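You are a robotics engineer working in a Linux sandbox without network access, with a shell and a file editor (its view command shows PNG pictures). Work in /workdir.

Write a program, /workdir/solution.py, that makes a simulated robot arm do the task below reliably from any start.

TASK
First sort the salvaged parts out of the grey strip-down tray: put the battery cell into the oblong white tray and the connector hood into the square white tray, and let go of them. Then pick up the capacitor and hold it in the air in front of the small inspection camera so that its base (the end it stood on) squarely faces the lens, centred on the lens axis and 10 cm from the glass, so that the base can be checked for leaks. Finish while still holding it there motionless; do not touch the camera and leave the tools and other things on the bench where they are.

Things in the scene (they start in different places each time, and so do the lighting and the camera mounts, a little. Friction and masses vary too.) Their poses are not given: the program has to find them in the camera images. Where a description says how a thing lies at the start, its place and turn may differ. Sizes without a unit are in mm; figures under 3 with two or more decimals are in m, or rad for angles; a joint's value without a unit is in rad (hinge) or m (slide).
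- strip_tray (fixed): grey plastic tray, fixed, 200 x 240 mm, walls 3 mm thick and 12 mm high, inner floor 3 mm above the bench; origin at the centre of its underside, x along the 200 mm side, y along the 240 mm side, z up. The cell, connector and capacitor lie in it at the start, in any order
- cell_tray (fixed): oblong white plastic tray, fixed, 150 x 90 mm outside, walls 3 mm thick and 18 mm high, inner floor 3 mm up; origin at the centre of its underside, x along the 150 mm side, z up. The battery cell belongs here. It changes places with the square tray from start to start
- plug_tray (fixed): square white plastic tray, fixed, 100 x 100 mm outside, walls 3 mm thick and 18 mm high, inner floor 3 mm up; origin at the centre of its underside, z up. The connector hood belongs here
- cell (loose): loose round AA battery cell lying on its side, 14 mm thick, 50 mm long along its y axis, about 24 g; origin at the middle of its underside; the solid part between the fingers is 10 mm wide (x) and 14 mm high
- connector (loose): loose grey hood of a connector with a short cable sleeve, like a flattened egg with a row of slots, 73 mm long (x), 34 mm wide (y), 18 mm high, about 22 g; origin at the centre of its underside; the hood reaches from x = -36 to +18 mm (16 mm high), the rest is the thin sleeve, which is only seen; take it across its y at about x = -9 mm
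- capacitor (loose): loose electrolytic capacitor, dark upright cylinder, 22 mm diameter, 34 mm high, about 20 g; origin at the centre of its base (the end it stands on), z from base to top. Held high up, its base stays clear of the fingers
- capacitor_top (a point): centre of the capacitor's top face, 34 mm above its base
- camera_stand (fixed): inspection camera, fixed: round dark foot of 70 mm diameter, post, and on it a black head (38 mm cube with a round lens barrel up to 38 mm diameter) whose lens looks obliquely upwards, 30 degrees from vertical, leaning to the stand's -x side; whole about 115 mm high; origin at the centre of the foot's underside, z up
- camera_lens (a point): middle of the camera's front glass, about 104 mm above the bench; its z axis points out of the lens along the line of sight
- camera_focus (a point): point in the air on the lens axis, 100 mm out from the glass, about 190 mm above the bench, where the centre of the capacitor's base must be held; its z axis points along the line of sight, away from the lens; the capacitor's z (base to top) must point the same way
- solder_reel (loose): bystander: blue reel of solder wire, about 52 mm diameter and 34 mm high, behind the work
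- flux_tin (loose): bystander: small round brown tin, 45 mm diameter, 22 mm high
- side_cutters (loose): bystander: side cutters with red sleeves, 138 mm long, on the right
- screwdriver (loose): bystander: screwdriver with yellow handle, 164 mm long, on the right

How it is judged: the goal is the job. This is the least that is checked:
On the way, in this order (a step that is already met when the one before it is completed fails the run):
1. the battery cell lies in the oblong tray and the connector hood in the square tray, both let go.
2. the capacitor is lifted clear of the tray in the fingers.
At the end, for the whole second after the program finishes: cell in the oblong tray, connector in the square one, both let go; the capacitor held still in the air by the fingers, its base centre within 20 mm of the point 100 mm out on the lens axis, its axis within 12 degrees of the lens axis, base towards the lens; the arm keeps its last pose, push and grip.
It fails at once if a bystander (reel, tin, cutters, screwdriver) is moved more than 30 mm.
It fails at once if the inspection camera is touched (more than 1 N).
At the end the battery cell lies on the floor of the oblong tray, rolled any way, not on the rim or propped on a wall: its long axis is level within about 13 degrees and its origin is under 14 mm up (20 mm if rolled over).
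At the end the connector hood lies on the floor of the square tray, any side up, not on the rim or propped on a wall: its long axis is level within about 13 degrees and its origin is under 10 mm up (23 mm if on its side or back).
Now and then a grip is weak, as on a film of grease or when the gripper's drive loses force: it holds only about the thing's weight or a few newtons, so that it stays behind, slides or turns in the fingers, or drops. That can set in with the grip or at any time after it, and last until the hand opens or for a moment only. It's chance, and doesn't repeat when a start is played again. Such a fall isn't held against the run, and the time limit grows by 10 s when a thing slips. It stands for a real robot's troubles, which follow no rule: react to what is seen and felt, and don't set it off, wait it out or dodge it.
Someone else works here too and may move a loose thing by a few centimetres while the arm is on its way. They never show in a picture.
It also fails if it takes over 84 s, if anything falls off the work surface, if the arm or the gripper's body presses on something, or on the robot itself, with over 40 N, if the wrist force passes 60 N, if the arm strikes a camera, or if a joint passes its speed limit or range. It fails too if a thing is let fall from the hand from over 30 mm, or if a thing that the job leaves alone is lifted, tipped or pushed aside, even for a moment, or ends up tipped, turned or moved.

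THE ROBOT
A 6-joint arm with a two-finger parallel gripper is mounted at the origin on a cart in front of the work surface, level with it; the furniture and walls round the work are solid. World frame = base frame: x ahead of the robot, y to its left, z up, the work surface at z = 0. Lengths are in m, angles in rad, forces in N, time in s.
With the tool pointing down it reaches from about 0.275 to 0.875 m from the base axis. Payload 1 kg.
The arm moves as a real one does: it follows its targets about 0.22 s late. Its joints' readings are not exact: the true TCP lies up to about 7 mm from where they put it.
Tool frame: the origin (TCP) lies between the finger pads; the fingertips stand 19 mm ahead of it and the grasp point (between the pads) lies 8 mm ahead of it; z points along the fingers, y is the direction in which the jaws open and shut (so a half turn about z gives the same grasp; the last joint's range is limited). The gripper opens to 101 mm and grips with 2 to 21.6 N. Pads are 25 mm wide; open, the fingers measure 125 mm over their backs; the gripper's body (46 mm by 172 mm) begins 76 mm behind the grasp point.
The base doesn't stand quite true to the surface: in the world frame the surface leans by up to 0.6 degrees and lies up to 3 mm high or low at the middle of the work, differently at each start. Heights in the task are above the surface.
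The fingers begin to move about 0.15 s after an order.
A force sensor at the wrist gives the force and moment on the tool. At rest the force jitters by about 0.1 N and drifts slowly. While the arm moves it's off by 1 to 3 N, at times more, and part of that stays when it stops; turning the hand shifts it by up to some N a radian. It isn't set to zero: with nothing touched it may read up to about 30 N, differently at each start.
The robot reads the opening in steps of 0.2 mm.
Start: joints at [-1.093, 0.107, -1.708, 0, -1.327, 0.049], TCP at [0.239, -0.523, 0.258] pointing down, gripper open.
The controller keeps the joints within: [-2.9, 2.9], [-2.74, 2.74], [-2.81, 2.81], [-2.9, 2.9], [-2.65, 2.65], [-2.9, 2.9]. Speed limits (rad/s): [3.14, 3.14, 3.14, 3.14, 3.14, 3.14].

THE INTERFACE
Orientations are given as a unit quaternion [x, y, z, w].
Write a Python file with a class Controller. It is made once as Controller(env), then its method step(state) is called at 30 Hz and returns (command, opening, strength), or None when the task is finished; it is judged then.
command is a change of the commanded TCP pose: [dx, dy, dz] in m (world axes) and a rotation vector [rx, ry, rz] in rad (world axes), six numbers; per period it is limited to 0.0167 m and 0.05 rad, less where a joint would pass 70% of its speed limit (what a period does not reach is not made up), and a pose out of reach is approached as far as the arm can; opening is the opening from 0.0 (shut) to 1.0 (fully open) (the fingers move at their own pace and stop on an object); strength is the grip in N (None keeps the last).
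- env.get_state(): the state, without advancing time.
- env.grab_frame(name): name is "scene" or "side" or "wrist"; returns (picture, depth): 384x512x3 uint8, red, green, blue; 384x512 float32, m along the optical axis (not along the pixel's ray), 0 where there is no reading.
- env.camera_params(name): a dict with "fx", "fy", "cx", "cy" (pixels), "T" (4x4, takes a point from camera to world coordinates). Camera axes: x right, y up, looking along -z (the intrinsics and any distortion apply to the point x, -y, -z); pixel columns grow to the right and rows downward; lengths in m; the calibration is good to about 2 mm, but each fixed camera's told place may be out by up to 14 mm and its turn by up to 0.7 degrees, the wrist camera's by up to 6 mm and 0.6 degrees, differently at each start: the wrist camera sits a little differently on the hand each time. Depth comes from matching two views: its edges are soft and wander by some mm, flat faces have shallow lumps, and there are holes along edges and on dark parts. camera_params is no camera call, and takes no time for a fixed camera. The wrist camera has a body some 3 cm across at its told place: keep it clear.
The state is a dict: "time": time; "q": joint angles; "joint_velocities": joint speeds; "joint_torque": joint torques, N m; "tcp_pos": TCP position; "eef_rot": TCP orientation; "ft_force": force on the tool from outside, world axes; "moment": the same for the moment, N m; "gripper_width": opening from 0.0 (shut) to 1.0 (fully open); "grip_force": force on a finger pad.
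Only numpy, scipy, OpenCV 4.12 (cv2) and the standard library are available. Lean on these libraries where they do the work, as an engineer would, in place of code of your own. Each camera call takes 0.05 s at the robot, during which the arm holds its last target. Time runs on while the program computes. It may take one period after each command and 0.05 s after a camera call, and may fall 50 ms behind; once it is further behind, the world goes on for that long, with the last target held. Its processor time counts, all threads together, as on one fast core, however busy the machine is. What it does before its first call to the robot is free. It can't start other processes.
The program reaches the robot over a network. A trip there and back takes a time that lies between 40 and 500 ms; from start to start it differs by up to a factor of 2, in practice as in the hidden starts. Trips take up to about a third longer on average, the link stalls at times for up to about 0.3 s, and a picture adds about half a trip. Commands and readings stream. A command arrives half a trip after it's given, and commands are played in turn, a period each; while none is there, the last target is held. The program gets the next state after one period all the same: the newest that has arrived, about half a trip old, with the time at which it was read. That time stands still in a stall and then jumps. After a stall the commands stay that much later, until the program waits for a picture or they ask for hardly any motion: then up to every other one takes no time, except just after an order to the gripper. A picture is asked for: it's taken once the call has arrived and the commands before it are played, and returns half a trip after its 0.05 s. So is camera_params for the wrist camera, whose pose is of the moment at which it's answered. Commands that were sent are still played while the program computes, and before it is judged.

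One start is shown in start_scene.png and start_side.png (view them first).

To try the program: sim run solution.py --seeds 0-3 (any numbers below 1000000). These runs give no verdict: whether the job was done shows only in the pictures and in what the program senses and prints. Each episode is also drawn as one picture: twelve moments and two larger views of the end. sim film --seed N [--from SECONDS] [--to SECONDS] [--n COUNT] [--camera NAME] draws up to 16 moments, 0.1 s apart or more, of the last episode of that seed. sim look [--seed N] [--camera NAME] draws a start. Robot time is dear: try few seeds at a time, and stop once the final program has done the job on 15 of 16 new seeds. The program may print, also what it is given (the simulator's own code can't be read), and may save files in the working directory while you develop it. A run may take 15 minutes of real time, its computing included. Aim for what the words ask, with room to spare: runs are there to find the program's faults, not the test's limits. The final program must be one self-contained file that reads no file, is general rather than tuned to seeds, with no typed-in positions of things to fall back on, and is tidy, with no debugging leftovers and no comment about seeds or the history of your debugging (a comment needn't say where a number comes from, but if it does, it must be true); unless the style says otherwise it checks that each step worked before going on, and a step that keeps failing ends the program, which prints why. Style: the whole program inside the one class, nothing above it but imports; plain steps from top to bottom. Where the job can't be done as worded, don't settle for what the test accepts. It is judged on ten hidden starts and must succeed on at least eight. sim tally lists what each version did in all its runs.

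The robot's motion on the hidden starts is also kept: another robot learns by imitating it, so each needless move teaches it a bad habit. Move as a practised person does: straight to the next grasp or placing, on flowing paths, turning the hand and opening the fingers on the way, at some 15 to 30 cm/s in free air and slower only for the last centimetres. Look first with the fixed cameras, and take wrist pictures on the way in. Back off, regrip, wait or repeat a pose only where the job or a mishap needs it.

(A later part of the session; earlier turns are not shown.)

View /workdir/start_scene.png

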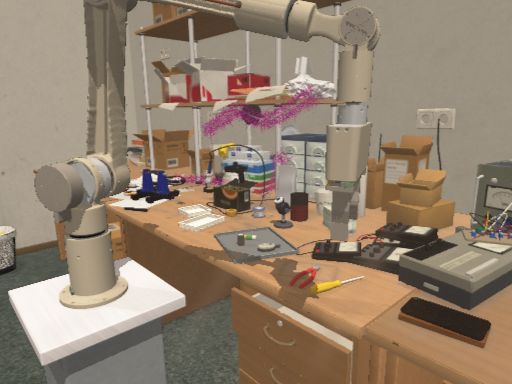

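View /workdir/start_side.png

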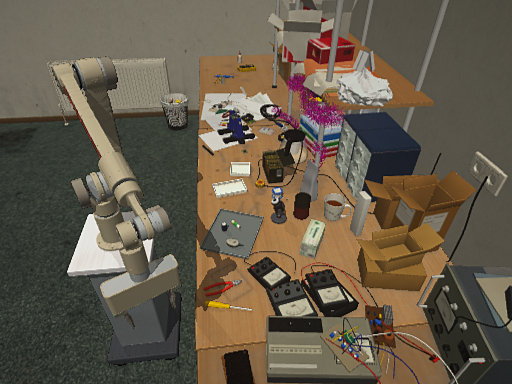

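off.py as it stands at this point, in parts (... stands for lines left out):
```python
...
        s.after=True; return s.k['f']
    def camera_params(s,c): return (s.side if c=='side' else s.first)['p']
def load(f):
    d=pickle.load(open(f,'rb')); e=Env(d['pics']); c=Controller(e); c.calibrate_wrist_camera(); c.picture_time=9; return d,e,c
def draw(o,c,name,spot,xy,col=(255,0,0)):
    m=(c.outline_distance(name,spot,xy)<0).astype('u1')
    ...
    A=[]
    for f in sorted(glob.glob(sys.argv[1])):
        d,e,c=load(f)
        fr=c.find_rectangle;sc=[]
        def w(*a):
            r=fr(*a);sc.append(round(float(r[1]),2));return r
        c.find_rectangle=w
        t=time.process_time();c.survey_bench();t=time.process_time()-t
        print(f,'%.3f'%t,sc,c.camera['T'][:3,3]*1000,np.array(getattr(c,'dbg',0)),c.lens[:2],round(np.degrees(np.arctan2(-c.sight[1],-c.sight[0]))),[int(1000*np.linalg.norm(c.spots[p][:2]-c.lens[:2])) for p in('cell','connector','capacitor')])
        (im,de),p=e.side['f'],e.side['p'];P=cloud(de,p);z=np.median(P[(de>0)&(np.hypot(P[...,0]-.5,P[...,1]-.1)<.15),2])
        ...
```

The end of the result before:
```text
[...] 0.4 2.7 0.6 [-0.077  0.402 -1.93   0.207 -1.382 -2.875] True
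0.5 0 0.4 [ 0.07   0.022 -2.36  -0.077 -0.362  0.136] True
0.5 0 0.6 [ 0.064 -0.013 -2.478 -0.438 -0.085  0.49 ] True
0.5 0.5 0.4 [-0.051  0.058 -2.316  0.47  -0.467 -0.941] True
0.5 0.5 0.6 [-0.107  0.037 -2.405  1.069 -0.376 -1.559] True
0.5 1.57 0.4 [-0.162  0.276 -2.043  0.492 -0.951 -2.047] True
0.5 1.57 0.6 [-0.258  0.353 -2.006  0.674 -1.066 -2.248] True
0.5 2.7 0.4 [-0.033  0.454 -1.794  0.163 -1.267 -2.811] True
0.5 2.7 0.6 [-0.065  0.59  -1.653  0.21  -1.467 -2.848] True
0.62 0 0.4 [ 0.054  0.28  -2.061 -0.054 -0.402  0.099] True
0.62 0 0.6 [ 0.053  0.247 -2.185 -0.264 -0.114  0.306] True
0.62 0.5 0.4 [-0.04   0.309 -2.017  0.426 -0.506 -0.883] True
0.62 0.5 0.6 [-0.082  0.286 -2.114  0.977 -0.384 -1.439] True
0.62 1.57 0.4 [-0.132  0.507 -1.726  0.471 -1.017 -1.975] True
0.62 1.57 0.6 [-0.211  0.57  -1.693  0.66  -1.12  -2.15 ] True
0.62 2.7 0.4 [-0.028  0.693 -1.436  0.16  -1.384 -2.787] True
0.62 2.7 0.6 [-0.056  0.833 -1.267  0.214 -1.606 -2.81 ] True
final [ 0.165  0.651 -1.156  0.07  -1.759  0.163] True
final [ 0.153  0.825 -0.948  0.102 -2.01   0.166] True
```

```bash
cd /workdir; cat > solution.py <<'E'
import itertools

import cv2
import numpy as np
from scipy.interpolate import BPoly
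from scipy.optimize import least_squares
from scipy.spatial.transform import Rotation


class Controller:
    """Sorts the cell and the connector into their trays, then shows the capacitor to the lens.

    A pose of the hand is six numbers: the TCP's x, y, z, the yaw of the tool's x axis, and the
    lean away from straight down as a horizontal rotation vector. A spot is a thing's x, y, the
    height of the floor under it, and the yaw of its long axis. Units are m, rad, N and s.
    The steps that move the arm are generators that yield one pose per period.
    """

    # The robot.
    PERIOD = 1 / 30
    START = (0.2393, -0.5228, 0.2575, -1.142, 0.0, 0.0)  # the arm's target at the start
    REACH = (0.275, 0.875)
    STROKE = 0.101
    TIP = 0.019        # fingertips ahead of the TCP
    PAD = 0.0125       # half the width of a pad
    MAX_YAW = 2.6      # either side of the arm's heading, within the last joint's range

    # The way it is moved.
    SPEED = 0.27
    TURN_SPEED = 1.2
    HOVER = 0.075      # TCP height of the last look before going down
    GRIP = 14.0
    TOUCH = 7.0        # rise in wrist force that counts as contact
    TRIES = 6

    # The things: outline, half length, half width, height over the floor, slope along the length.
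    SHAPES = {
        "strip_tray": ("rim", 0.100, 0.120, 0.009, 0),
        "cell_tray": ("rim", 0.075, 0.045, 0.015, 0),
        "plug_tray": ("rim", 0.050, 0.050, 0.015, 0),
        "cell": ("box", 0.025, 0.007, 0.014, 0),
        "propped cell": ("box", 0.024, 0.007, 0.014, 0.28),
        "connector": ("egg", 0.027, 0.017, 0.017, 0),
        "propped connector": ("oval", 0.026, 0.017, 0.017, 0.28),
        "edgeways connector": ("oval", 0.027, 0.009, 0.031, 0),
        "capacitor": ("disc", 0.011, 0.011, 0.034, 0),
        "fallen capacitor": ("box", 0.017, 0.011, 0.021, 0),
    }
    TRAY_FLOOR = 0.003
    LENS_HEIGHT = 0.104
    LENS_LEAN = np.radians(30)
    LENS_OVERHANG = 0.023  # lens centre beside the centre of the stand's foot
    FOCUS = 0.100
    MAP_STEP = 0.002

    def __init__(self, env):
        self.env = env
        self.state = None
        self.pose = np.array(self.START)  # as commanded so far
        self.opening = self.STROKE
        self.weak_since = None            # time at which the grip force fell away
        self.camera = None                # wrist camera, its "T" into the tool frame
        self.picture_time = None          # shortest wait for a wrist picture
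        self.spots = {}
        self.lying = {part: part for part in ("cell", "connector", "capacitor")}  # keys of SHAPES
        self.base_known = False           # whether a fallen capacitor's yaw points to its base
        self.held = None                  # hand's pose less the spot that it took a part from
        self.lens = None                  # centre of the glass
        self.sight = None                 # line of sight
        self.obstacles = None             # points of the tall things on the bench
        self.steps = self.job()

    def step(self, state):
        self.state = state
        if state["grip_force"] > self.GRIP / 2:
            self.weak_since = None
        elif self.weak_since is None:
            self.weak_since = state["time"]
        try:
            pose = next(self.steps)
        except StopIteration:
            return None
        except RuntimeError as reason:
            print(f"Gave up at {state['time']:.1f} s: {reason}")
            return None
        turn = (self.rotation(pose) * self.rotation(self.pose).inv()).as_rotvec()
        command = np.r_[pose[:3] - self.pose[:3], turn]
        self.pose = pose
        return command, self.opening / self.STROKE, self.GRIP

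    # ------------------------------------------------------------------ the job

    def job(self):
        self.calibrate_wrist_camera()
        self.survey_bench()
        yield from self.approach_strip_tray()
        yield from self.sort("cell", "cell_tray")
        yield from self.sort("connector", "plug_tray")
        yield from self.inspect_capacitor()

    def approach_strip_tray(self):
        """Head for the cell, and on the way in tie the survey to the arm by the grey tray's rim."""
        grasp, self.opening = self.plan_grasp("cell")
        hover = self.raised(grasp, self.HOVER)
        back = np.r_[0.05 * self.unit(self.pose[:2] - hover[:2]), 0.08, 0, 0, 0]
        yield from self.move(hover + back, via=[hover + 2 * back], end_speed=0.12)
        rough = self.spots["strip_tray"]
        self.find_tray(self.look(), "strip_tray")
        shift = self.spots["strip_tray"][:3] - rough[:3]
        for name in self.spots.keys() - {"strip_tray"}:
            self.spots[name][:3] += shift
        self.lens += shift
        self.obstacles += shift

    def sort(self, part, tray):
        for _ in range(self.TRIES):
            view = yield from self.hover_over(part)
            if (yield from self.grasp(part, view)) and (yield from self.put_down(part, tray)):
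                print(f"The {part} lies in the {tray}")
                return
        raise RuntimeError(f"could not get the {part} into the {tray}")

    def inspect_capacitor(self):
        for _ in range(self.TRIES):
            view = yield from self.hover_over("capacitor")
            if not (yield from self.grasp("capacitor", view)):
                continue
            if (yield from self.show_capacitor()):
                return
            yield from self.put_capacitor_back()
        raise RuntimeError("could not hold the capacitor in front of the lens")

    def hover_over(self, part):
        """Bring the open hand just over the part, wherever it has got to; returns the last picture."""
        view = None
        for _ in range(self.TRIES):
            grasp, opening = self.plan_grasp(part, view)
            yield from self.travel(self.raised(grasp, self.HOVER), opening)
            view = self.look()
            if not self.find_part(view, part):
                view = yield from self.search(part)
                continue
            offset = self.raised(self.plan_grasp(part, view)[0], self.HOVER) - self.pose
            if np.linalg.norm(offset[:3]) < 0.018 and np.linalg.norm(offset[3:]) < 0.4:
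                return view
            print(f"The {part} needs another approach")
        raise RuntimeError(f"could not line the hand up with the {part}")

    def search(self, part):
        """Look round from higher and higher up until the part is in sight; returns that picture."""
        print(f"Looking for the {part}")
        x, y, z = self.state["tcp_pos"]
        yaw = self.pose[3]
        for dx, dy, height in ((0, 0, max(z, 0.13)), (0, 0, 0.27), (-0.08, 0.15, 0.27), (-0.08, -0.15, 0.27)):
            yield from self.travel(np.array([x + dx, y + dy, height, yaw, 0, 0]), 0.07)
            view = self.look()
            if self.find_part(view, part):
                return view
        raise RuntimeError(f"cannot find the {part}")

    def grasp(self, part, view):
        """Go down round the part and close on it; True if it is held firmly."""
        if self.lying[part] == "fallen capacitor" and not self.base_known:
            raise RuntimeError("cannot tell the fallen capacitor's base from its top")
        grasp, self.opening = self.plan_grasp(part, view)
        yield from self.lower(grasp)
        if self.pose[2] > grasp[2] + 0.005:
            print(f"The fingers met something on the way down to the {part}")
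            return False
        self.held = self.pose - np.r_[self.spots[part][:3], 0, 0, 0]
        for _ in range(2):
            yield from self.close()
            fits = min(abs(self.width() - 2 * half) for half in self.SHAPES[self.lying[part]][1:3]) < 0.007
            if fits and self.weak_since is None:
                return True
            print(f"The grip on the {part} is wrong: {self.width() * 1000:.0f} mm, {self.state['grip_force']:.1f} N")
            yield from self.let_go()
            if not fits:
                break
        return False

    def put_down(self, part, tray):
        """Carry the held part to the tray and let go of it there; True if it then lies in it."""
        yield from self.travel(self.raised(self.plan_release(part, tray), self.HOVER), until=self.emptied)
        if not self.emptied():
            self.find_tray(self.look(), tray)
            yield from self.lower(self.plan_release(part, tray), until=self.emptied)
        if self.emptied():
            yield from self.follow_loss(part)
            return self.lies_in(part, tray)
        yield from self.let_go()
        self.spots[part] = self.pose[:4] - self.held[:4] + (0, 0, 0, self.spots[part][3])
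        if not self.find_part(self.look(), part):
            yield from self.search(part)
        return self.lies_in(part, tray)

    def show_capacitor(self):
        """Carry the held capacitor to the lens's focus; True once it is seen to rest there."""
        seat = first_seat = self.expected_seat()
        goal = self.plan_showing(seat)
        overhead = self.raised(self.pose, goal[2] - 0.03)
        way_in = goal + np.r_[0.04 * self.unit(overhead[:3] - goal[:3]), 0, 0, 0]
        if self.lying["capacitor"] == "fallen capacitor":
            way_in[4:] = 0  # leaning all the way would put the lens out of the wrist camera's view
        yield from self.move(way_in, via=[overhead, overhead], until=self.grip_failing)

        lens_seen = False
        for approach in range(4):
            if self.grip_failing():
                return False
            view = self.look()
            lens_seen |= self.find_lens(view)
            if approach > 0 and not lens_seen:
                raise RuntimeError("the wrist camera does not show the lens")
            last_seat, seat = seat, self.find_seat(view, seat)
            if seat is None or np.any(abs(seat - first_seat) > (0.009, 0.013, 0.3)):
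                return False
            goal = self.plan_showing(seat)
            if approach > 0:
                # The hand is at rest now, so what is left is measured from where it really is.
                error = goal - self.pose_of(view["hand"][:3, 3], Rotation.from_matrix(view["hand"][:3, :3]))
                offset, angle = self.showing_error(view, seat)
                steady = self.weak_since is None and np.all(abs(seat - last_seat) < (0.0015, 0.0015, 0.05))
                if steady and offset < 0.005 and angle < np.radians(3.5):
                    print(f"The capacitor's base is {offset * 1000:.1f} mm and {np.degrees(angle):.1f} degrees"
                          " off the lens's focus")
                    return True
                goal = self.pose + error
            yield from self.move(goal, brake=0.2, until=self.grip_failing)
            yield from self.hold(0.35, until=self.grip_failing)
        return False

    def put_capacitor_back(self):
        """Set a badly held capacitor down where it came from, so that it can be taken afresh."""
        place = self.held + np.r_[self.spots["capacitor"][:3], 0, 0, 0]
        if not self.emptied():
            print("The capacitor is not held well; putting it back")
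            yield from self.travel(self.raised(place, self.HOVER), until=self.emptied)
        if not self.emptied():
            yield from self.lower(place, until=self.emptied)
        if self.emptied():
            yield from self.follow_loss("capacitor")
        else:
            yield from self.let_go()

    def follow_loss(self, part):
        """After a slip, look for the part unless it has only stayed behind."""
        print(f"The {part} has slipped from the fingers")
        self.base_known = False
        x, y, z = self.state["tcp_pos"] - self.spots[part][:3]
        if np.hypot(x, y) > 0.02 or z > self.HOVER:
            yield from self.search(part)

    # ------------------------------------------------------------------ checks

    def width(self):
        return self.state["gripper_width"] * self.STROKE

    def emptied(self):
        return self.width() < 0.005

    def grip_failing(self):
        return self.emptied() or (self.weak_since is not None and self.state["time"] - self.weak_since > 0.25)

    def lies_in(self, part, tray):
        """Whether the part, as last seen, lies level within the tray's walls."""
        spot = self.spots[part]
        _, half_length, _, _, slope = self.SHAPES[self.lying[part]]
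        ends = spot[:2] + np.outer([half_length, -half_length], self.direction(spot[3])[:2])
        return slope == 0 and self.outline_distance(tray, self.spots[tray], ends).max() < -0.001

    def showing_error(self, view, seat):
        """How far the held capacitor's base and axis are from the lens's focus and line of sight."""
        base, axis = self.base_and_axis(seat)
        base, axis = view["hand"][:3] @ np.r_[base, 1], view["hand"][:3, :3] @ axis
        return np.linalg.norm(base - self.lens - self.FOCUS * self.sight), np.arccos(min(1, axis @ self.sight))

    # ------------------------------------------------------------------ planning

    def plan_grasp(self, part, view=None):
        """The plainest pose and opening for taking the part that keep clear of its surroundings."""
        spot, shape = self.spots[part], self.lying[part]
        _, half_length, half_width, top, _ = self.SHAPES[shape]
        heading = np.arctan2(spot[1], spot[0])
        tip_height, quarters, twists = 0.002, range(-6, 7, 2), (0, -0.35, 0.35)
        shifts, leans = (0, -0.009, 0.009), (0, -0.35, 0.35)
        own_yaw = spot[3]
        if shape == "capacitor":
            # Held high up; any yaw grips it, and one facing the lens keeps the lens in view later.
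            own_yaw = np.clip(self.pose[3], self.facing() - 0.5, self.facing() + 0.5)
            tip_height, quarters, twists, shifts, leans = 0.010, [0], np.linspace(-1.5, 1.5, 13), [0], [0]
        elif shape == "fallen capacitor" and self.base_known:
            # Leaning towards its base, so that the hand can later turn the base down to the lens.
            quarters, twists, shifts, leans = (-4, 0, 4), (0, -0.3, 0.3, -0.55, 0.55), (-0.003, -0.008), [0.4]
        elif part == "cell":
            quarters = range(-6, 7)  # end to end, too

        options = []
        for quarter, twist, shift, lean, gap in itertools.product(quarters, twists, shifts, leans, (0.02, 0.01)):
            turn = quarter * np.pi / 2 + twist
            yaw = own_yaw + turn
            if abs(yaw - heading) < self.MAX_YAW:
                cost = (0.2 * (abs(yaw - self.pose[3]) + abs(yaw - heading)) + 4 * (quarter % 2)
                        + 6 * abs(twist) + 150 * abs(shift) + 5 * abs(lean) - 100 * gap)
                across = half_width * abs(np.cos(turn)) + half_length * abs(np.sin(turn))
                options.append((cost, yaw, shift, lean, gap + 2 * (half_width if shape == "capacitor" else across)))

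        def pose_for(yaw, shift, lean):
            # The tool's axis runs through the part's middle, as far as the fingertips may go down.
            forward = self.direction(yaw)
            down = np.sin(lean) * forward - (0, 0, np.cos(lean))
            middle = spot[:3] + (0, 0, top / 2) + shift * forward
            beyond = (top / 2 - tip_height - self.PAD * abs(np.sin(lean))) / np.cos(lean)
            return np.r_[middle + (beyond - self.TIP) * down, yaw, lean * forward[1], -lean * forward[0]]

        around = np.empty((0, 3))
        if view is not None:
            area = self.height_map(view, spot[:2], 0.06)
            other = (area["height"] > 0.005) & ~self.relief(shape, spot, area["xy"], margin=0.005)[1]
            around = np.c_[area["xy"][other], (area["floor"] + area["height"])[other]]
        candidates = ((pose_for(*option[1:4]), option[4]) for option in sorted(options))
        return self.first_clear(candidates, around, spot, f"grasp the {part}")

    def plan_release(self, part, tray):
        """The pose that sets the held part down in the middle of the tray, turning it least."""
        target = self.spots[tray]
        heading = np.arctan2(target[1], target[0])
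        first = np.clip(self.pose[3], heading - 1.5, heading + 1.5)
        sleeve = 0.009 * (self.lying[part] == "connector") * self.direction(self.spots[part][3])

        def pose_for(yaw):
            turn = Rotation.from_euler("z", yaw - self.held[3])
            lean = turn.apply([*self.held[4:], 0])[:2]
            return np.r_[target[:3] + turn.apply(self.held[:3] - sleeve) + (0, 0, 0.0005), yaw, lean]

        candidates = ((pose_for(first + turn), self.width()) for turn in (0, 0.3, -0.3, 0.6, -0.6, 1.0, -1.0))
        return self.first_clear(candidates, np.empty((0, 3)), target, f"reach into the {tray}")[0]

    def plan_showing(self, seat):
        """The pose that puts the base of a capacitor seated like this squarely on the lens's focus."""
        base, axis = self.base_and_axis(seat)
        slack = 0.5 * np.cos(seat[2]) ** 2
        upright = self.rotation([0, 0, 0, np.clip(self.pose[3], self.facing() - slack, self.facing() + slack), 0, 0])
        rotation = Rotation.align_vectors([self.sight], [upright.apply(axis)])[0] * upright
        return self.pose_of(self.lens + self.FOCUS * self.sight - rotation.apply(base), rotation)

    def expected_seat(self):
        """How the capacitor sits in the fingers after the grasp: the x and z of its middle in the
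        tool frame, and the angle of its base from the tool's z towards its x."""
        shape = self.lying["capacitor"]
        middle = self.rotation(self.held).inv().apply((0, 0, self.SHAPES[shape][3] / 2) - self.held[:3])
        angle = 0 if shape == "capacitor" else np.pi / 2 - np.linalg.norm(self.held[4:])
        return np.array([middle[0], middle[2], angle])

    def base_and_axis(self, seat):
        """The held capacitor's base centre and its axis from base to top, in the tool frame."""
        axis = -np.array([np.sin(seat[2]), 0, np.cos(seat[2])])
        return np.array([seat[0], 0, seat[1]]) - self.SHAPES["capacitor"][3] / 2 * axis, axis

    def facing(self):
        """The yaw at which the hand faces the lens."""
        return np.arctan2(-self.sight[1], -self.sight[0])

    def first_clear(self, candidates, around, spot, purpose):
        """The first (pose, opening) in which the hand is clear, or else the one that nearly is."""
        barrel = [self.lens + 0.022 * self.direction(angle) + (0, 0, height)
                  for angle in np.arange(16) * np.pi / 8 for height in (0.01, -0.02, -0.05)]
        tall = self.obstacles[np.linalg.norm(self.obstacles[:, :2] - spot[:2], axis=1) < 0.2]
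        points = np.vstack([barrel, tall, around])
        best, most = None, -np.inf
        for pose, opening in candidates:
            x, y, z = ((points - pose[:3]) @ self.rotation(pose).as_matrix()).T
            y = abs(y)
            # Fingers, body and wrist camera, each reaching back along the way the hand comes in.
            thickness = 0.009 + 0.25 * np.clip(self.TIP - z, 0, 0.06)
            fingers = np.max([abs(x) - self.PAD, opening / 2 - y, y - opening / 2 - thickness, z - self.TIP], axis=0)
            body = np.max([abs(x) - 0.023, y - 0.086, z + 0.068], axis=0)
            camera = np.max([abs(x - self.camera["T"][0, 3]) - 0.02, y - 0.02, z + 0.107], axis=0)
            clearance = min(fingers.min() - 0.002, body.min() - 0.012, camera.min() - 0.012)
            if clearance > 0:
                return pose, opening
            if clearance > most:
                best, most = (pose, opening), clearance
        if most < -0.005:
            raise RuntimeError(f"there is no room to {purpose}")
        return best

    # ------------------------------------------------------------------ moving

    def move(self, goal, via=(), brake=0.6, end_speed=0.0, until=lambda: False):
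        """Follow the Bezier curve with these control poses to the goal, or until told to stop."""
        curve = BPoly(np.array([self.pose, *via, goal])[:, None], [0, 1])
        knots = np.linspace(0, 1, 120)
        change = np.diff(curve(knots), axis=0)
        lengths = np.maximum(np.linalg.norm(change[:, :3], axis=1),
                             np.linalg.norm(change[:, 3:], axis=1) * self.SPEED / self.TURN_SPEED) + 1e-9
        done = np.cumsum(lengths) - lengths / 2
        speeds = np.sqrt(np.minimum(0.05 ** 2 + 2 * 0.7 * done, end_speed ** 2 + 2 * brake * (lengths.sum() - done)))
        times = np.r_[0, np.cumsum(lengths / np.minimum(speeds, self.SPEED))]
        ticks = np.linspace(0, times[-1], int(np.ceil(times[-1] / self.PERIOD)) + 1)[1:]
        for pose in curve(np.interp(ticks, times, knots)):
            yield pose
            if until():
                return

    def hold(self, seconds, until=lambda: False):
        for _ in range(round(seconds / self.PERIOD)):
            if until():
                return
            yield self.pose

    def travel(self, goal, opening=None, until=lambda: False):
        """Go to a pose in the air, arching up first from low down, and set the opening on the way."""
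        track = np.linspace(self.pose[:2], goal[:2], 20)
        top = max(goal[2], self.HOVER + min(0.05, 0.4 * np.linalg.norm(track[-1] - track[0])))
        via = [self.raised(goal, (goal[2] + max(top, self.pose[2])) / 2)]
        to_lens = np.linalg.norm(track - self.lens[:2], axis=1)
        if to_lens.min() < 0.07 and np.linalg.norm(track[-1] - track[0]) > 0.02:
            top = max(top, self.pose[2], self.lens[2] + 0.08)
            via = [self.raised(self.pose, top)] * 2 + [self.raised(goal, top)] * 2
        elif self.pose[2] < self.HOVER - 0.005:
            via = [self.raised(self.pose, top)] * 2 + via
        for pose in self.move(goal, via, until=until):
            if opening is not None and (self.state["tcp_pos"][2] > self.HOVER - 0.02 or self.emptied()):
                self.opening = opening
            yield pose
        self.opening = opening or self.opening
        yield from self.hold(0.07, until)

    def lower(self, goal, until=lambda: False):
        """Go down to the pose, gently at the end, and stop short where the hand meets something."""
        free = self.state["ft_force"][2]

        def touched():
            return self.state["ft_force"][2] - free > self.TOUCH

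        via = [self.raised(goal, goal[2] + share * (self.pose[2] - goal[2])) for share in (0.85, 0.6)]
        yield from self.move(goal, via, brake=0.15, until=lambda: touched() or until())
        if touched() or until():
            height = self.state["tcp_pos"][2] + 0.001
            while self.pose[2] < height:
                yield self.raised(self.pose, min(height, self.pose[2] + 0.015))

    def close(self):
        """Shut the fingers and wait for them to stop."""
        opened, self.opening = self.width(), 0.0
        readings = []
        for _ in range(45):
            yield self.pose
            readings.append((self.state["time"], self.width()))
            earlier = [width for time, width in readings if time < self.state["time"] - 0.05]
            if earlier and self.width() < opened - 0.003 and earlier[-1] - self.width() < 0.0005:
                return

    def let_go(self):
        """Open the fingers just enough to free what they hold."""
        yield from self.hold(0.07)
        self.opening = min(self.STROKE, self.width() + 0.014)
        yield from self.hold(1.5, until=lambda: self.width() > self.opening - 0.01)
        if self.width() <= self.opening - 0.01:
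            raise RuntimeError("the fingers do not open")

    # ------------------------------------------------------------------ the fixed camera

    def survey_bench(self):
        """Find the trays, the parts and the inspection camera roughly, in the side camera."""
        colour, depth = self.env.grab_frame("side")
        camera = self.env.camera_params("side")
        points = self.unproject(depth, camera)
        radius = np.hypot(points[..., 0], points[..., 1])
        in_reach = (depth > 0) & (radius > self.REACH[0]) & (radius < self.REACH[1])
        bench = in_reach & (abs(points[..., 2]) < 0.04)
        plane = self.fit_floor(points[bench], (0.02, 0.01, 0.006))
        points[..., 2] -= points[..., :2] @ plane[:2] + plane[2]
        self.obstacles = points[in_reach & (points[..., 2] > 0.05) & (points[..., 2] < 0.2)]

        def from_above(image, xy, level):
            """The image's values at the places xy, taken to lie at this level over the bench."""
            xyz = np.dstack([xy, xy @ plane[:2] + plane[2] + level])
            return cv2.remap(image.astype(np.float32), self.project(xyz, camera), None, cv2.INTER_LINEAR)

        # Describe each pixel against the wood, so that the lighting drops out.
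        colour = colour.astype(np.float32) + 1
        wood = np.median(colour[bench], axis=0)
        red, green, blue = cv2.split(colour)
        cues = {"bright": (red + green + blue) / wood.sum(),
                "warm": np.log(red / blue) / np.log(wood[0] / wood[2]),
                "green": green / np.maximum(red, blue),
                "height": np.where(depth > 0, points[..., 2], np.nan)}
        xy = self.grid((np.mean(self.REACH), 0.0), (0.32, 0.75), 0.005)
        self.survey_trays(cues, from_above, xy)
        self.survey_parts(cues, from_above)
        self.survey_stand(cues, from_above, xy)

    def survey_trays(self, cues, from_above, xy):
        """Trays are flat, colourless rectangles with wood round them."""
        step = xy[0, 1, 0] - xy[0, 0, 0]
        plain = np.clip((0.75 - cues["warm"]) / 0.25, 0, 1) * (cues["bright"] > 0.4) * ~(abs(cues["height"]) > 0.025)
        plain = np.minimum(from_above(plain, xy, 0.0), from_above(plain, xy, 0.015))
        in_reach = np.linalg.norm(xy, axis=2) < self.REACH[1] - 0.05
        for tray in ("strip_tray", "cell_tray", "plug_tray"):
            _, half_x, half_y, _, _ = self.SHAPES[tray]
            patch = self.grid((0, 0), [np.hypot(half_x, half_y) + 0.015] * 2, step)
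            best = 0.5
            for yaw in np.arange(0, np.pi / (2 if half_x == half_y else 1), np.radians(6)):
                distance = self.outline_distance(tray, (0, 0, 0, yaw), patch)
                inside, band = distance < 0, (distance >= 0) & (distance < 0.015)
                score = cv2.filter2D(plain, -1, inside / inside.sum() - band / band.sum()) * in_reach
                if score.max() > best:
                    best, self.spots[tray] = score.max(), np.r_[self.peak(score, xy), self.TRAY_FLOOR, yaw]
            if tray not in self.spots:
                raise RuntimeError(f"the side camera does not show the {tray}")
            plain[self.outline_distance(tray, self.spots[tray], xy) < 0.003] = 0

    def survey_parts(self, cues, from_above):
        """In the grey tray the cell is green, the capacitor dark under a bright top, the hood beige."""
        xy = self.grid(self.spots["strip_tray"][:2], (0.16, 0.16), self.MAP_STEP)
        free = self.outline_distance("strip_tray", self.spots["strip_tray"], xy) < -0.012
        bright, warm = from_above(cues["bright"], xy, 0.012), from_above(cues["warm"], xy, 0.015)
        lit_top = from_above(cues["bright"], xy, 0.037) - from_above(cues["bright"], xy, 0.018)
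        beige = np.minimum(warm - np.median(warm[free]), 0.3) * bright
        for part, mark, blur, body in (("cell", from_above(cues["green"], xy, 0.012), 2, bright),
                                       ("capacitor", lit_top, 2, bright), ("connector", beige, 4, warm)):
            mark = cv2.GaussianBlur((mark - np.median(mark[free])) * free, (0, 0), blur)
            centre = self.peak(mark, xy)
            close = np.linalg.norm(xy - centre, axis=2) < 0.032
            moments = cv2.moments(np.clip(body - np.median(body[free]), 0, None) ** 2 * (free & close))
            yaw = 0.5 * np.arctan2(2 * moments["mu11"], moments["mu20"] - moments["mu02"])
            self.spots[part] = np.r_[centre, self.TRAY_FLOOR, yaw]
            free &= ~close

    def survey_stand(self, cues, from_above, xy):
        """The inspection camera is a flat dark disc under a dark head that leans to a white ring."""
        bright, warm, height = cues["bright"], cues["warm"], cues["height"]
        dark = np.clip((1.0 - bright) / 0.25, 0, 1)
        foot = dark * np.clip((0.8 - warm) / 0.2, 0, 1) * ~(height > 0.04)
        head = dark * ~(height < 0.045) * ~(height > 0.115)

        def disc_mean(image, places, level, radius):
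            size = 2 * round(radius / (places[0, 1, 0] - places[0, 0, 0])) + 1
            disc = cv2.getStructuringElement(cv2.MORPH_ELLIPSE, (size, size))
            return cv2.filter2D(from_above(image, places, level), -1, disc / disc.sum())

        def stand_score(places):
            return ((disc_mean(foot, places, 0.005, 0.034) - disc_mean(foot, places, 0.005, 0.05))
                    * disc_mean(head, places, 0.07, 0.015) * (np.linalg.norm(places, axis=2) < self.REACH[1]))

        score = stand_score(xy)
        if score.max() < 0.2:
            raise RuntimeError("the side camera does not show the inspection camera")
        xy = self.grid(self.peak(score, xy), (0.06, 0.06), self.MAP_STEP)
        centre = self.peak(stand_score(xy), xy)
        shade = np.minimum(bright, 1.2)
        ring = (disc_mean(shade * (warm < 0.65) * ~(height < 0.045), xy, self.LENS_HEIGHT, 0.016)
                - 0.5 * disc_mean(shade, xy, self.LENS_HEIGHT, 0.004))
        ring[abs(np.linalg.norm(xy - centre, axis=2) - self.LENS_OVERHANG) > 0.008] = -np.inf
        self.lens = np.r_[self.peak(ring, xy), self.LENS_HEIGHT]
        self.sight = self.line_of_sight(self.lens[:2] - centre)

    # ------------------------------------------------------------------ the wrist camera

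    def calibrate_wrist_camera(self):
        """Find where the camera really sits on the hand, from its picture of the open fingers."""
        self.camera = dict(self.env.camera_params("wrist"))
        state = self.env.get_state()
        self.camera["T"] = np.linalg.inv(self.hand_frame([state])) @ self.camera["T"]
        _, depth = self.env.grab_frame("wrist")
        self.picture_time = self.env.get_state()["time"] - state["time"]
        points = self.unproject(depth, self.camera)[depth > 0]
        half_gap = self.width() / 2
        points = points[(points[:, 2] > -0.045) & (points[:, 2] < 0.012) & (abs(points[:, 1]) < half_gap + 0.035)]
        if len(points) < 1000:
            raise RuntimeError("the wrist camera does not show the fingers")

        # The fingers' flanks give the error in x, the stepped profile of their inner faces y and z.
        counts, edges = np.histogram(points[:, 0], np.arange(0, 0.025, 0.0005))
        flank = np.median(points[abs(points[:, 0] - edges[counts.argmax()]) < 0.0015, 0])
        inner = points[(points[:, 0] < flank - 0.004) & (points[:, 0] > flank - 0.016)][::3]
        profile = np.array([[-55, -31, -14, -9.5, -7, 15], [4.1, 6.6, 2.9, 2.7, 0.1, 0.1]]) / 1000
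        fit = least_squares(lambda e: abs(inner[:, 1] - e[0]) - half_gap - np.interp(inner[:, 2] - e[1], *profile),
                            np.zeros(2), loss="soft_l1", f_scale=0.0005, x_scale=0.001)
        self.camera["T"][:3, 3] -= (flank - self.PAD, *fit.x)

    def look(self):
        """A wrist picture: colours, points in the world and the tool frame, and the hand's place."""
        for _ in range(3):
            before = self.env.get_state()
            colour, depth = self.env.grab_frame("wrist")
            self.state = after = self.env.get_state()
            # It is taken midway between the two readings, unless the link has stalled.
            wait = after["time"] - before["time"]
            self.picture_time = min(self.picture_time, wait)
            if wait < self.picture_time + 0.08 or np.linalg.norm(after["tcp_pos"] - before["tcp_pos"]) < 0.003:
                break
        hand = self.hand_frame([before, after])

        # Leave out the false slopes that soft depth edges hang behind things, and the hand itself.
        window = np.ones((3, 3), np.uint8)
        spread = cv2.dilate(depth, window) - cv2.erode(np.where(depth > 0, depth, 9), window)
        local = self.unproject(depth, self.camera)
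        x, y, z = cv2.split(local)
        fingers = (z < self.TIP + 0.004) & (abs(x) < self.PAD + 0.004) & (abs(y) > self.width() / 2 - 0.002)
        sound = (depth > 0) & (spread < 8 * depth / self.camera["fx"]) & (z > -0.03) & ~fingers
        return {"colour": colour, "points": cv2.transform(local, hand[:3]), "local": local, "sound": sound,
                "hand": hand, "camera": dict(self.camera, T=hand @ self.camera["T"])}

    def find_tray(self, view, tray):
        """Update a tray's spot from its rim."""
        rough = self.spots[tray]
        spot, misfit = self.find_shape(view, tray, rough[:2], 0.04, rough[3] + np.radians([-8, -4, 0, 4, 8]))
        if misfit > 0.7:
            raise RuntimeError(f"the wrist camera does not show the {tray}")
        self.spots[tray] = spot

    def find_part(self, view, part):
        """Update a part's spot and the way it lies: first as it was, then any way all round."""
        nearby = ([self.lying[part]], self.spots[part][:2], 0.02, 0.18)
        all_round = ([name for name in self.SHAPES if name.endswith(part)], view["hand"][:2, 3],
                     0.05 + 0.7 * view["hand"][2, 3], 0.33)
        for shapes, centre, reach, best in (nearby, all_round):
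            found = None
            for shape in shapes:
                outline, *_, slope = self.SHAPES[shape]
                span = 1 if outline == "disc" else 360 if outline == "egg" or slope else 180
                spot, misfit = self.find_shape(view, shape, centre, reach, np.radians(np.arange(0, span, 15)))
                if misfit < best and self.has_colours(view, shape, spot):
                    best, found = misfit, (shape, spot)
                if best < 0.15:
                    break
            if found is not None:
                shape, spot = found
                if shape == "fallen capacitor":
                    spot[3] = self.find_base_end(view, spot)
                self.lying[part], self.spots[part] = shape, spot
                return True
        return False

    def has_colours(self, view, shape, spot):
        """Whether what has this shape at the spot also has the part's colours."""
        _, half_length, _, top, slope = self.SHAPES[shape]
        along = np.linspace(-0.5, 0.5, 9) * half_length
        ridge = spot[:3] + np.outer(along, self.direction(spot[3])) + (0, 0, top + slope * half_length)
        colours = self.colours_at(view, ridge)
        if shape.endswith("cell"):
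            return np.any(colours[:, 1] > 1.25 * colours[:, [0, 2]].max(axis=1))
        colour = np.median(colours, axis=0)
        if shape == "fallen capacitor":
            return colour.max() < 90 and colour[2] > 0.7 * colour[0]
        return colour.max() > 55 and colour.min() > 0.55 * colour.max()

    def find_base_end(self, view, spot):
        """The yaw of a fallen capacitor's dark base, from whichever end faces the camera."""
        middle = spot[:3] + (0, 0, self.SHAPES["capacitor"][1])
        eye = view["camera"]["T"][:3, 3]
        yaw = spot[3] + np.pi * (self.direction(spot[3]) @ (eye - middle) < 0)
        end = middle + self.SHAPES["capacitor"][3] / 2 * self.direction(yaw)
        if self.direction(yaw) @ self.unit(eye - end) > 0.2:
            face = self.colours_at(view, end + np.outer(np.linspace(-0.007, 0.007, 9), (0, 0, 1)))
            body = self.colours_at(view, middle + np.outer(np.linspace(-0.01, 0.01, 9), self.direction(yaw)))
            yaw += np.pi * (np.median(face) > np.median(body) + 30)
            self.base_known = True
        else:
            yaw += np.pi * (np.cos(yaw - self.spots["capacitor"][3]) < 0)
        return (yaw + np.pi) % (2 * np.pi) - np.pi

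    def find_seat(self, view, expected):
        """How the capacitor sits in the fingers, from a cylinder fitted to it; None if none fits."""
        x, y, z = cv2.split(view["local"])
        between = view["sound"] & (abs(y) < 0.007) & (abs(x) < 0.04) & (z < 0.05)
        points = view["local"][between][::3]
        if len(points) < 60:
            return None
        _, radius, _, height, _ = self.SHAPES["capacitor"]

        def off_surface(seat):
            base, axis = self.base_and_axis(seat)
            along = (points - base) @ axis
            aside = np.linalg.norm(points - base - np.outer(along, axis), axis=1)
            distance = np.maximum(aside - radius, abs(along - height / 2) - height / 2)
            return np.r_[distance, (seat - expected) * (0.1, 0.1, 0.001)]

        fit = least_squares(off_surface, expected, loss="soft_l1", f_scale=0.0005, x_scale=(1, 1, 50), max_nfev=25)
        return fit.x if np.median(abs(fit.fun)) < 0.001 else None

    def find_lens(self, view):
        """Update the lens's centre and axis from the white ring round its glass; True if found."""
        points, camera = view["points"], view["camera"]
        head = (view["sound"] & (abs(points[..., 2] - self.lens[2]) < 0.025)
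                & (np.hypot(points[..., 0] - self.lens[0], points[..., 1] - self.lens[1]) < 0.05))
        if head.sum() < 300:
            return False
        shade = np.uint8(45 * np.log(cv2.cvtColor(view["colour"], cv2.COLOR_RGB2GRAY) + 20.0))
        level, _ = cv2.threshold(shade[head], 0, 1, cv2.THRESH_OTSU)
        white = cv2.morphologyEx(np.uint8(head), cv2.MORPH_CLOSE, np.ones((9, 9), np.uint8)) * (shade > level)
        outlines, tree = cv2.findContours(white, cv2.RETR_CCOMP, cv2.CHAIN_APPROX_NONE)
        holes = [outline for i, outline in enumerate(outlines) if tree[0, i, 3] >= 0 and len(outline) > 20]
        if not holes:
            return False

        # The glass's centre is where its ray meets the plane of the lens's face.
        column, row = cv2.fitEllipse(max(holes, key=cv2.contourArea))[0]
        eye = camera["T"][:3, 3]
        ray = camera["T"][:3, :3] @ [(column - camera["cx"]) / camera["fx"], (camera["cy"] - row) / camera["fy"], -1]
        centre = eye + ray * (self.lens[2] - eye[2]) / ray[2]
        for _ in range(3):
            face = points[head][np.linalg.norm(points[head] - centre, axis=1) < 0.013]
            if len(face) < 100:
                return False
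            normal = np.linalg.svd(face - face.mean(axis=0), full_matrices=False)[2][2]
            normal *= np.sign(normal[2])
            centre = eye + ray * ((face.mean(axis=0) - eye) @ normal) / (ray @ normal)
        if abs(np.arccos(normal[2]) - self.LENS_LEAN) > 0.15:
            return False
        self.lens, self.sight = centre, self.line_of_sight(normal[:2])
        return True

    def height_map(self, view, centre, half):
        """The view from above round a centre: places, heights over the floor, seen cells, floor."""
        xy = self.grid(centre, (half, half), self.MAP_STEP)
        size = len(xy)
        x, y, z = cv2.split(view["points"])
        column = np.rint((x - np.float32(xy[0, 0, 0])) / self.MAP_STEP)
        row = np.rint((y - np.float32(xy[0, 0, 1])) / self.MAP_STEP)
        used = view["sound"] & (abs(z - 0.01) < 0.04) & (column >= 0) & (column < size) & (row >= 0) & (row < size)
        index = (row[used] * size + column[used]).astype(int)
        count = np.bincount(index, minlength=size * size).reshape(size, size)
        level = np.bincount(index, z[used], size * size).reshape(size, size) / np.maximum(count, 1)
        seen = count > 0
        plane = self.fit_floor(np.c_[xy[seen], level[seen]], (0.006, 0.004, 0.003))
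        floor = xy @ plane[:2] + plane[2]
        return {"xy": xy, "height": (level - floor) * seen, "seen": seen, "floor": floor}

    def find_shape(self, view, shape, centre, reach, yaws):
        """Fit a shape within reach of a centre: its spot, and a misfit from 0 to 1 (absent)."""
        outline, half_x, half_y, top, slope = self.SHAPES[shape]
        radius = np.hypot(half_x, half_y) + 0.016
        area = self.height_map(view, centre, reach + radius)
        seen = area["seen"].astype(np.float32)
        height = np.clip(area["height"], -0.004, 1.5 * top + 2 * slope * half_x).astype(np.float32)
        patch = self.grid((0, 0), (radius, radius), self.MAP_STEP)
        border = len(patch) // 2

        def correlate(image, kernel):
            return cv2.matchTemplate(image, kernel.astype(np.float32), cv2.TM_CCORR)

        # Try every place and yaw; what is hidden counts as a misfit, but with little weight.
        best, spot = np.inf, None
        for yaw in yaws:
            relief, support = self.relief(shape, (0, 0, 0, yaw), patch)
            weight = 0.75 * correlate(seen, relief ** 2) + 0.25 * np.sum(relief ** 2)
            misfit = 1 + (correlate(height ** 2, support) - 2 * correlate(height, relief)) / weight
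            least, _, (column, row), _ = cv2.minMaxLoc(misfit)
            if least < best:
                best, spot = least, np.r_[area["xy"][row + border, column + border], 0, yaw]

        # Refine it, and take the floor's height from just round (for a tray, within) the outline.
        used = area["seen"] & self.relief(shape, spot, area["xy"])[1]
        if used.sum() < 30:
            return spot, 1.0
        xy, heights = area["xy"][used], height[used]
        spot += least_squares(
            lambda e: np.r_[self.relief(shape, spot + e * (1, 1, 0, 1), xy)[0] + e[2] - heights, e[3] * 0.001],
            np.zeros(4), x_scale=(1, 1, 1, 30), loss="soft_l1", f_scale=0.002, max_nfev=8).x
        distance = self.outline_distance(shape, spot, area["xy"])
        beside = distance < -0.008 if outline == "rim" else (distance > 0.006) & (distance < 0.016)
        beside &= area["seen"] & (area["height"] < 0.006)
        if not beside.any():
            return spot, 1.0
        spot[2] = np.median((area["height"] + area["floor"])[beside])
        return spot, best

    def colours_at(self, view, points):
        pixels = self.project(points[None], view["camera"])
        return cv2.remap(view["colour"], pixels, None, cv2.INTER_LINEAR)[0].astype(float)

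    # ------------------------------------------------------------------ geometry

    def outline_distance(self, shape, spot, xy):
        """How far the places xy lie outside the outline of a shape at this spot."""
        outline, half_x, half_y, _, _ = self.SHAPES[shape]
        x, y = self.in_frame(spot, xy)
        if outline in ("box", "rim"):
            return np.maximum(abs(x) - half_x, abs(y) - half_y)
        return (np.hypot(x / half_x, y / half_y) - 1) * half_y

    def relief(self, shape, spot, xy, margin=0.007):
        """The heights that a shape at this spot shows at the places xy, and which places bear on it."""
        outline, half_x, _, top, slope = self.SHAPES[shape]
        x, y = self.in_frame(spot, xy)
        distance = self.outline_distance(shape, spot, xy)
        if outline == "rim":
            distance = abs(distance + 0.0015) - 0.003
        relief = (top + slope * (x + half_x)) * np.clip(0.5 - distance / 0.005, 0, 1)
        if outline == "egg":
            sleeve = np.maximum(abs(x - half_x - 0.007) - 0.011, abs(y) - 0.004)
            relief = np.maximum(relief, 0.011 * np.clip(0.5 - sleeve / 0.005, 0, 1))
        return relief, (distance < margin) | (relief > 0)

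    def line_of_sight(self, heading):
        """The lens axis that leans towards this horizontal direction."""
        return np.r_[np.sin(self.LENS_LEAN) * self.unit(heading), np.cos(self.LENS_LEAN)]

    @staticmethod
    def rotation(pose):
        return Rotation.from_rotvec([pose[4], pose[5], 0]) * Rotation.from_euler("xz", [np.pi, pose[3]])

    @staticmethod
    def pose_of(position, rotation):
        lean = Rotation.align_vectors([rotation.apply([0, 0, 1])], [[0, 0, -1]])[0]
        forward = (lean.inv() * rotation).apply([1, 0, 0])
        return np.r_[position, np.arctan2(forward[1], forward[0]), lean.as_rotvec()[:2]]

    @staticmethod
    def hand_frame(states):
        """The tool frame in the world, averaged over these readings."""
        frame = np.eye(4)
        frame[:3, :3] = Rotation.from_quat([state["eef_rot"] for state in states]).mean().as_matrix()
        frame[:3, 3] = np.mean([state["tcp_pos"] for state in states], axis=0)
        return frame

    @staticmethod
    def raised(pose, height):
        return np.r_[pose[:2], height, pose[3:]]

    @staticmethod
    def unit(vector):
        return vector / np.linalg.norm(vector)

    @staticmethod
    def direction(yaw):
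        return np.array([np.cos(yaw), np.sin(yaw), 0])

    @staticmethod
    def in_frame(spot, xy):
        x, y = xy[..., 0] - spot[0], xy[..., 1] - spot[1]
        cos, sin = np.cos(spot[3]), np.sin(spot[3])
        return cos * x + sin * y, cos * y - sin * x

    @staticmethod
    def grid(centre, half, step):
        xs, ys = (c + step * np.arange(-round(h / step), round(h / step) + 1) for c, h in zip(centre, half))
        return np.dstack(np.meshgrid(xs, ys))

    @staticmethod
    def peak(score, xy):
        return xy.reshape(-1, 2)[score.argmax()]

    @staticmethod
    def fit_floor(points, tolerances):
        """The plane z = a x + b y + c that most of the points lie in."""
        if len(points) < 100:
            return np.zeros(3)
        points = points[::5]
        terms = np.c_[points[:, :2], np.ones(len(points))]
        plane = np.array([0, 0, np.percentile(points[:, 2], 40, method="nearest")])
        for tolerance in tolerances:
            close = abs(terms @ plane - points[:, 2]) < tolerance
            plane = np.linalg.lstsq(terms[close], points[close, 2], rcond=None)[0]
        return plane

    @staticmethod
    def unproject(depth, camera):
        rows, columns = (np.arange(n, dtype=np.float32) for n in depth.shape)
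        x = depth * (columns - np.float32(camera["cx"])) / np.float32(camera["fx"])
        y = depth * (np.float32(camera["cy"]) - rows[:, None]) / np.float32(camera["fy"])
        return cv2.transform(cv2.merge([x, y, -depth]), camera["T"][:3])

    @staticmethod
    def project(points, camera):
        local = (points - camera["T"][:3, 3]) @ camera["T"][:3, :3]
        return np.stack([camera["cx"] - camera["fx"] * local[..., 0] / local[..., 2],
                         camera["cy"] + camera["fy"] * local[..., 1] / local[..., 2]], -1).astype(np.float32)
E
python3 - <<'E'
s=open('off.py').read()
s=s.replace("c.calibrate_wrist_camera()","c.state=e.get_state(); c.calibrate_wrist_camera()").replace("        fr=c.find_rectangle;sc=[]\n        def w(*a):\n            r=fr(*a);sc.append(round(float(r[1]),2));return r\n        c.find_rectangle=w\n","        sc=''\n")
open('off.py','w').write(s)
s=open('wrap.txt').read()
s=s.replace("    def hook(","""    def find_seat(self,view,e):
        r=Base.find_seat(self,view,e); self.say('seat',None if r is None else r*[1000,1000,57.3],'from',e*[1000,1000,57.3]); return r
    def has_colours(self,view,shape,spot):
        r=Base.has_colours(self,view,shape,spot)
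        if not r: self.say('wrong colours',shape)
        return r
    def hook(""")
s=s.replace("r=self.hook(r);","""f=s['grip_force']; 
            if self.opening==0 and (f>7)!=getattr(self,'firm',False) and (f<=7 or getattr(self,'dip',0)): self.say('FORCE %.1f z %.0f'%(f,s['tcp_pos'][2]*1000)); self.dip=f<=7
            if self.opening>0: self.dip=0
            self.firm=f>7
            r=self.hook(r);""")
open('wrap.txt','w').write(s)
E
python3 off.py 'data/p*' | cut -c1-140; ./dev.sh 5; ./dev.sh 2-4
```

```text
data/p0_2aa26941.pkl 0.176  [  82.077    5.774 -123.505] 0 [ 0.682 -0.04 ] -6 [192, 279, 280]
data/p0_2cefd0ba.pkl 0.173  [  83.746   -2.254 -125.749] 0 [0.685 0.054] -17 [246, 154, 142]
data/p0_4998a07a.pkl 0.170  [  83.437   -1.327 -123.429] 0 [0.693 0.103] 5 [163, 173, 244]
data/p0_547a2a3d.pkl 0.172  [  79.376    1.658 -122.877] 0 [ 0.663 -0.053] 15 [174, 226, 147]
data/p0_60a0266f.pkl 0.171  [  83.021    0.456 -134.607] 0 [ 0.683 -0.051] -10 [179, 147, 119]
data/p0_71d3c7c2.pkl 0.170  [  85.91    -1.003 -126.693] 0 [0.655 0.121] -20 [190, 118, 179]
data/p0_71d90721.pkl 0.172  [  87.35     4.17  -131.852] 0 [ 0.677 -0.057] 6 [165, 178, 222]
data/p0_81956946.pkl 0.171  [  82.831    0.201 -125.369] 0 [0.678 0.006] 5 [145, 197, 226]
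data/p0_a85274ef.pkl 0.171  [  83.735    2.207 -126.752] 0 [0.666 0.056] 5 [155, 184, 234]
data/p0_dd93cba8.pkl 0.171  [  84.849    2.792 -126.948] 0 [ 0.693 -0.053] -6 [156, 199, 212]
data/p1_1799214268337.pkl 0.170  [  79.519   -0.91  -131.525] 0 [0.65  0.123] -17 [202, 239, 151]
data/p1_1799214281398.pkl 0.172  [  88.492   -0.82  -131.221] 0 [0.682 0.126] -17 [124, 208, 219]
data/p1_1799214293104.pkl 0.169  [  88.242   -0.132 -129.548] 0 [ 0.653 -0.086] -15 [145, 214, 249]
seed 5: ran (24.77 s, 0.25 s of it while the program computed)
  peaks (forces smoothed over 0.04 s; joint_speed as a share of its limit): {'wrist_N': 1.19, 'joint_speed': 0.31}
  printed:
     2.91 strip_tray [506.2 -14.1   1.2  13.1] d [ 1.2 -4.1 -1.8  1.1] misfit 0.36
     3.85 cell [546.1 -60.7   2.9  83.9] d [-0.  -6.6  1.7 -1.5] misfit 0.11
     5.25 grasp cell True w 10.7 F 14.0 [546.1 -60.7  23.9 -96.1   0.    0. ]
     8.35 cell_tray [458.3 549.4   8.4   0.4] d [12.1 -6.5  7.2 -5.6] misfit 0.39
     9.72 cell [457.6 549.4   8.  144.7] d [-0.7  0.1 -0.8 -0.6] misfit 0.09
    The cell lies in the cell_tray
    12.59 connector [452.8 -19.1   0.8 278.2] d [ 0.7 -5.  -0.4  2.2] misfit 0.05
    13.96 grasp connector True w 32.4 F 14.0 [452.8 -19.1  21.8 -81.9   0.    0. ]
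    16.17 plug_tray [468.8 342.6   5.6   2.7] d [ 7.7 -8.3  4.4 -3.3] misfit 0.35
    17.53 connector [463.9 347.7   5.7 311.4] d [ 1.  -1.6 -0.4  0. ] misfit 0.05
    The connector lies in the plug_tray
    19.51 capacitor [523.8  39.6   2.    0. ] d [  1.6  -0.3   0.8 -67.6] misfit 0.05
    20.77 grasp capacitor True w 21.7 F 14.0 [523.8  39.6  31.  -45.4   0.    0. ]
    22.18 lens True [654.1 116.2 102.4] d [ 3.  -2.7  0.2] yaw -16.7 -> -21.7
    22.18 seat [ 1.7 11.7 -0.5] from [ 0. 12.  0.]
    23.38 lens True [654.4 115.9 103.2] d [ 0.3 -0.2  0.8] yaw -21.7 -> -24.6
    23.38 seat [ 1.8 11.7 -0.9] from [ 1.7 11.7 -0.5]
    The capacitor's base is 3.6 mm and 1.7 degrees off the lens's focus
    /workdir/data/r_1799215650_4e59.pkl
seed 5 drawn, picture: /workdir/pics/film_17_5.png
1 run
seed 2: ran (22.25 s, 0.26 s of it while the program computed)
  peaks (forces smoothed over 0.04 s; joint_speed as a share of its limit): {'wrist_N': 1.26, 'joint_speed': 0.51}
  printed:
     2.98 strip_tray [507.   39.2   0.6 175. ] d [-13.  -10.8  -2.4   1. ] misfit 0.36
     3.87 cell [521.9 -14.6   3.3 141.8] d [2.9 2.2 2.7 1.6] misfit 0.11
     5.20 grasp cell True w 10.7 F 14.0 [521.9 -14.6  24.3 -38.2   0.    0. ]
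     7.68 cell_tray [528.9 444.6   6.8 175.6] d [1.9 0.5 6.2 1.6] misfit 0.35
     9.00 cell [528.9 443.9   7.  141. ] d [ 0.  -0.7 -0.3 -0.9] misfit 0.10
    The cell lies in the cell_tray
    11.12 connector [562.   97.4   3.7 227. ] d [-4.9 -7.8  3.1 -7. ] misfit 0.04
    12.60 grasp connector True w 32.4 F 14.0 [562.   97.4  24.7  46.9   0.    0. ]
    14.12 plug_tray [506.7 266.1   5.   85.2] d [ 4.7 -3.1  4.4  1.2] misfit 0.41
    15.47 connector [513.  272.7   5.3 227.8] d [ 0.2 -0.  -0.1  0.8] misfit 0.04
    The connector lies in the plug_tray
    17.02 capacitor [469.2  87.9   3.2  -0. ] d [  0.2   2.7   2.6 -64.1] misfit 0.06
    18.25 grasp capacitor True w 21.7 F 14.0 [469.2  87.9  32.2  13.4   0.    0. ]
    19.80 lens True [639.6 -97.1 102. ] d [-0.4 -0.2  0.4] yaw -15.3 -> -20.4
    19.80 seat [-0.1 12.3 -0. ] from [ 0. 12.  0.]
    20.92 lens True [639.7 -96.2 102. ] d [0.1 0.8 0. ] yaw -20.4 -> -20.3
    20.92 seat [-0.2 12.3  0.6] from [-0.1 12.3 -0. ]
    The capacitor's base is 0.7 mm and 0.6 degrees off the lens's focus
    /workdir/data/r_1799215678_cbce.pkl
seed 3: ran (23.67 s, 0.3 s of it while the program computed)
  peaks (forces smoothed over 0.04 s; joint_speed as a share of its limit): {'wrist_N': 1.19, 'joint_speed': 0.27}
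  printed:
     3.03 strip_tray [491.9 -39.2  -2.2  20. ] d [-13.1   0.8  -5.2   2. ] misfit 0.47
     3.99 cell [516.   20.9   0.8  45.3] d [-4.   0.   3.   0.5] misfit 0.05
     5.36 grasp cell True w 10.7 F 14.0 [516.   20.9  21.8  45.3   0.    0. ]
     7.03 cell_tray [498.3 243.3   0.9 168.1] d [ 1.4 -7.6  3.2  0.1] misfit 0.31
     8.38 cell [498.1 244.    1.3  44.6] d [-0.2  0.7 -0.2 -0.7] misfit 0.05
    The cell lies in the cell_tray
    10.48 connector [ 504.6 -109.7   -0.4   43.2] d [ 0.7 -2.5  1.8 -3. ] misfit 0.04
    11.82 grasp connector True w 32.4 F 14.0 [ 504.6 -109.7   20.6   43.2    0.     0. ]
    14.59 plug_tray [570.8 422.8   3.3   8.2] d [-1.2 -8.   5.5 -3.8] misfit 0.35
    15.93 connector [564.  417.    3.1  43.6] d [-0.2  0.3 -0.7  0.4] misfit 0.04
    The connector lies in the plug_tray
    18.44 capacitor [440.2 -35.5  -1.5  -0. ] d [ -1.8  -2.3   0.7 -48.4] misfit 0.05
    19.71 grasp capacitor True w 21.7 F 14.0 [440.2 -35.5  27.5  33.8   0.    0. ]
    21.15 lens True [664.5   4.2 101. ] d [-0.4 -2.6  2.2] yaw 5.2 -> 8.3
    21.15 seat [ 0.6 11.9 -0.1] from [ 0. 12.  0.]
    22.29 lens True [663.9   4.6 101.6] d [-0.6  0.4  0.6] yaw 8.3 -> 10.4
    22.29 seat [ 0.4 11.9  0.2] from [ 0.6 11.9 -0.1]
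    The capacitor's base is 1.6 mm and 1.0 degrees off the lens's focus
    /workdir/data/r_1799215677_2529.pkl
seed 4: ran (22.38 s, 0.18 s of it while the program computed)
  peaks (forces smoothed over 0.04 s; joint_speed as a share of its limit): {'wrist_N': 1.33, 'joint_speed': 0.29}
  printed:
     3.02 strip_tray [543.   -9.5   4.6 152.3] d [ 3.   0.5  1.6 -3.7] misfit 0.28
     3.98 cell [517.7   8.9   7.6 104.3] d [2.7 2.4 3.1 0.3] misfit 0.06
     5.28 grasp cell True w 10.7 F 14.0 [517.7   8.9  28.6 -75.7   0.    0. ]
     6.88 cell_tray [558.8 218.5   6.9   4.3] d [ 5.9  3.   2.4 -1.7] misfit 0.34
     8.22 cell [558.9 218.    7.3 115. ] d [ 0.1 -0.5 -0.1 -0.4] misfit 0.08
    The cell lies in the cell_tray
     9.75 connector [570.4  33.4   7.1 300.3] d [ 5.4 -1.1  2.5 18. ] misfit 0.03
    11.42 grasp connector True w 32.4 F 13.9 [570.4  33.4  28.1 -59.7   0.    0. ]
    13.45 plug_tray [531.1 342.8   6.9  -0.3] d [ 8.1 -7.7  2.3 -6.3] misfit 0.36
    14.82 connector [525.9 348.9   7.5 307.5] d [ 0.4 -1.   0.1 -0.4] misfit 0.06
    The connector lies in the plug_tray
    17.22 capacitor [568.4 -71.2   6.7   0. ] d [ -0.6   6.3   2.2 -47.8] misfit 0.06
    18.45 grasp capacitor True w 21.7 F 14.0 [568.4 -71.2  35.7 -39.    0.    0. ]
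    19.85 lens True [689.  -45.5 105. ] d [ 3.1  5.  -0.5] yaw -10.3 -> -13.5
    19.85 seat [ 1.8 11.4  0.3] from [-0. 12.  0.]
    21.05 lens True [688.9 -46.3 105.6] d [-0.1 -0.8  0.6] yaw -13.5 -> -12.8
    21.05 seat [ 1.5 11.4 -0.2] from [ 1.8 11.4  0.3]
    The capacitor's base is 1.8 mm and 0.5 degrees off the lens's focus
    /workdir/data/r_1799215678_a55f.pkl
seed 2 drawn, picture: /workdir/pics/film_20_2.png
seed 3 drawn, picture: /workdir/pics/film_20_3.png
seed 4 drawn, picture: /workdir/pics/film_20_4.png
3 run
```

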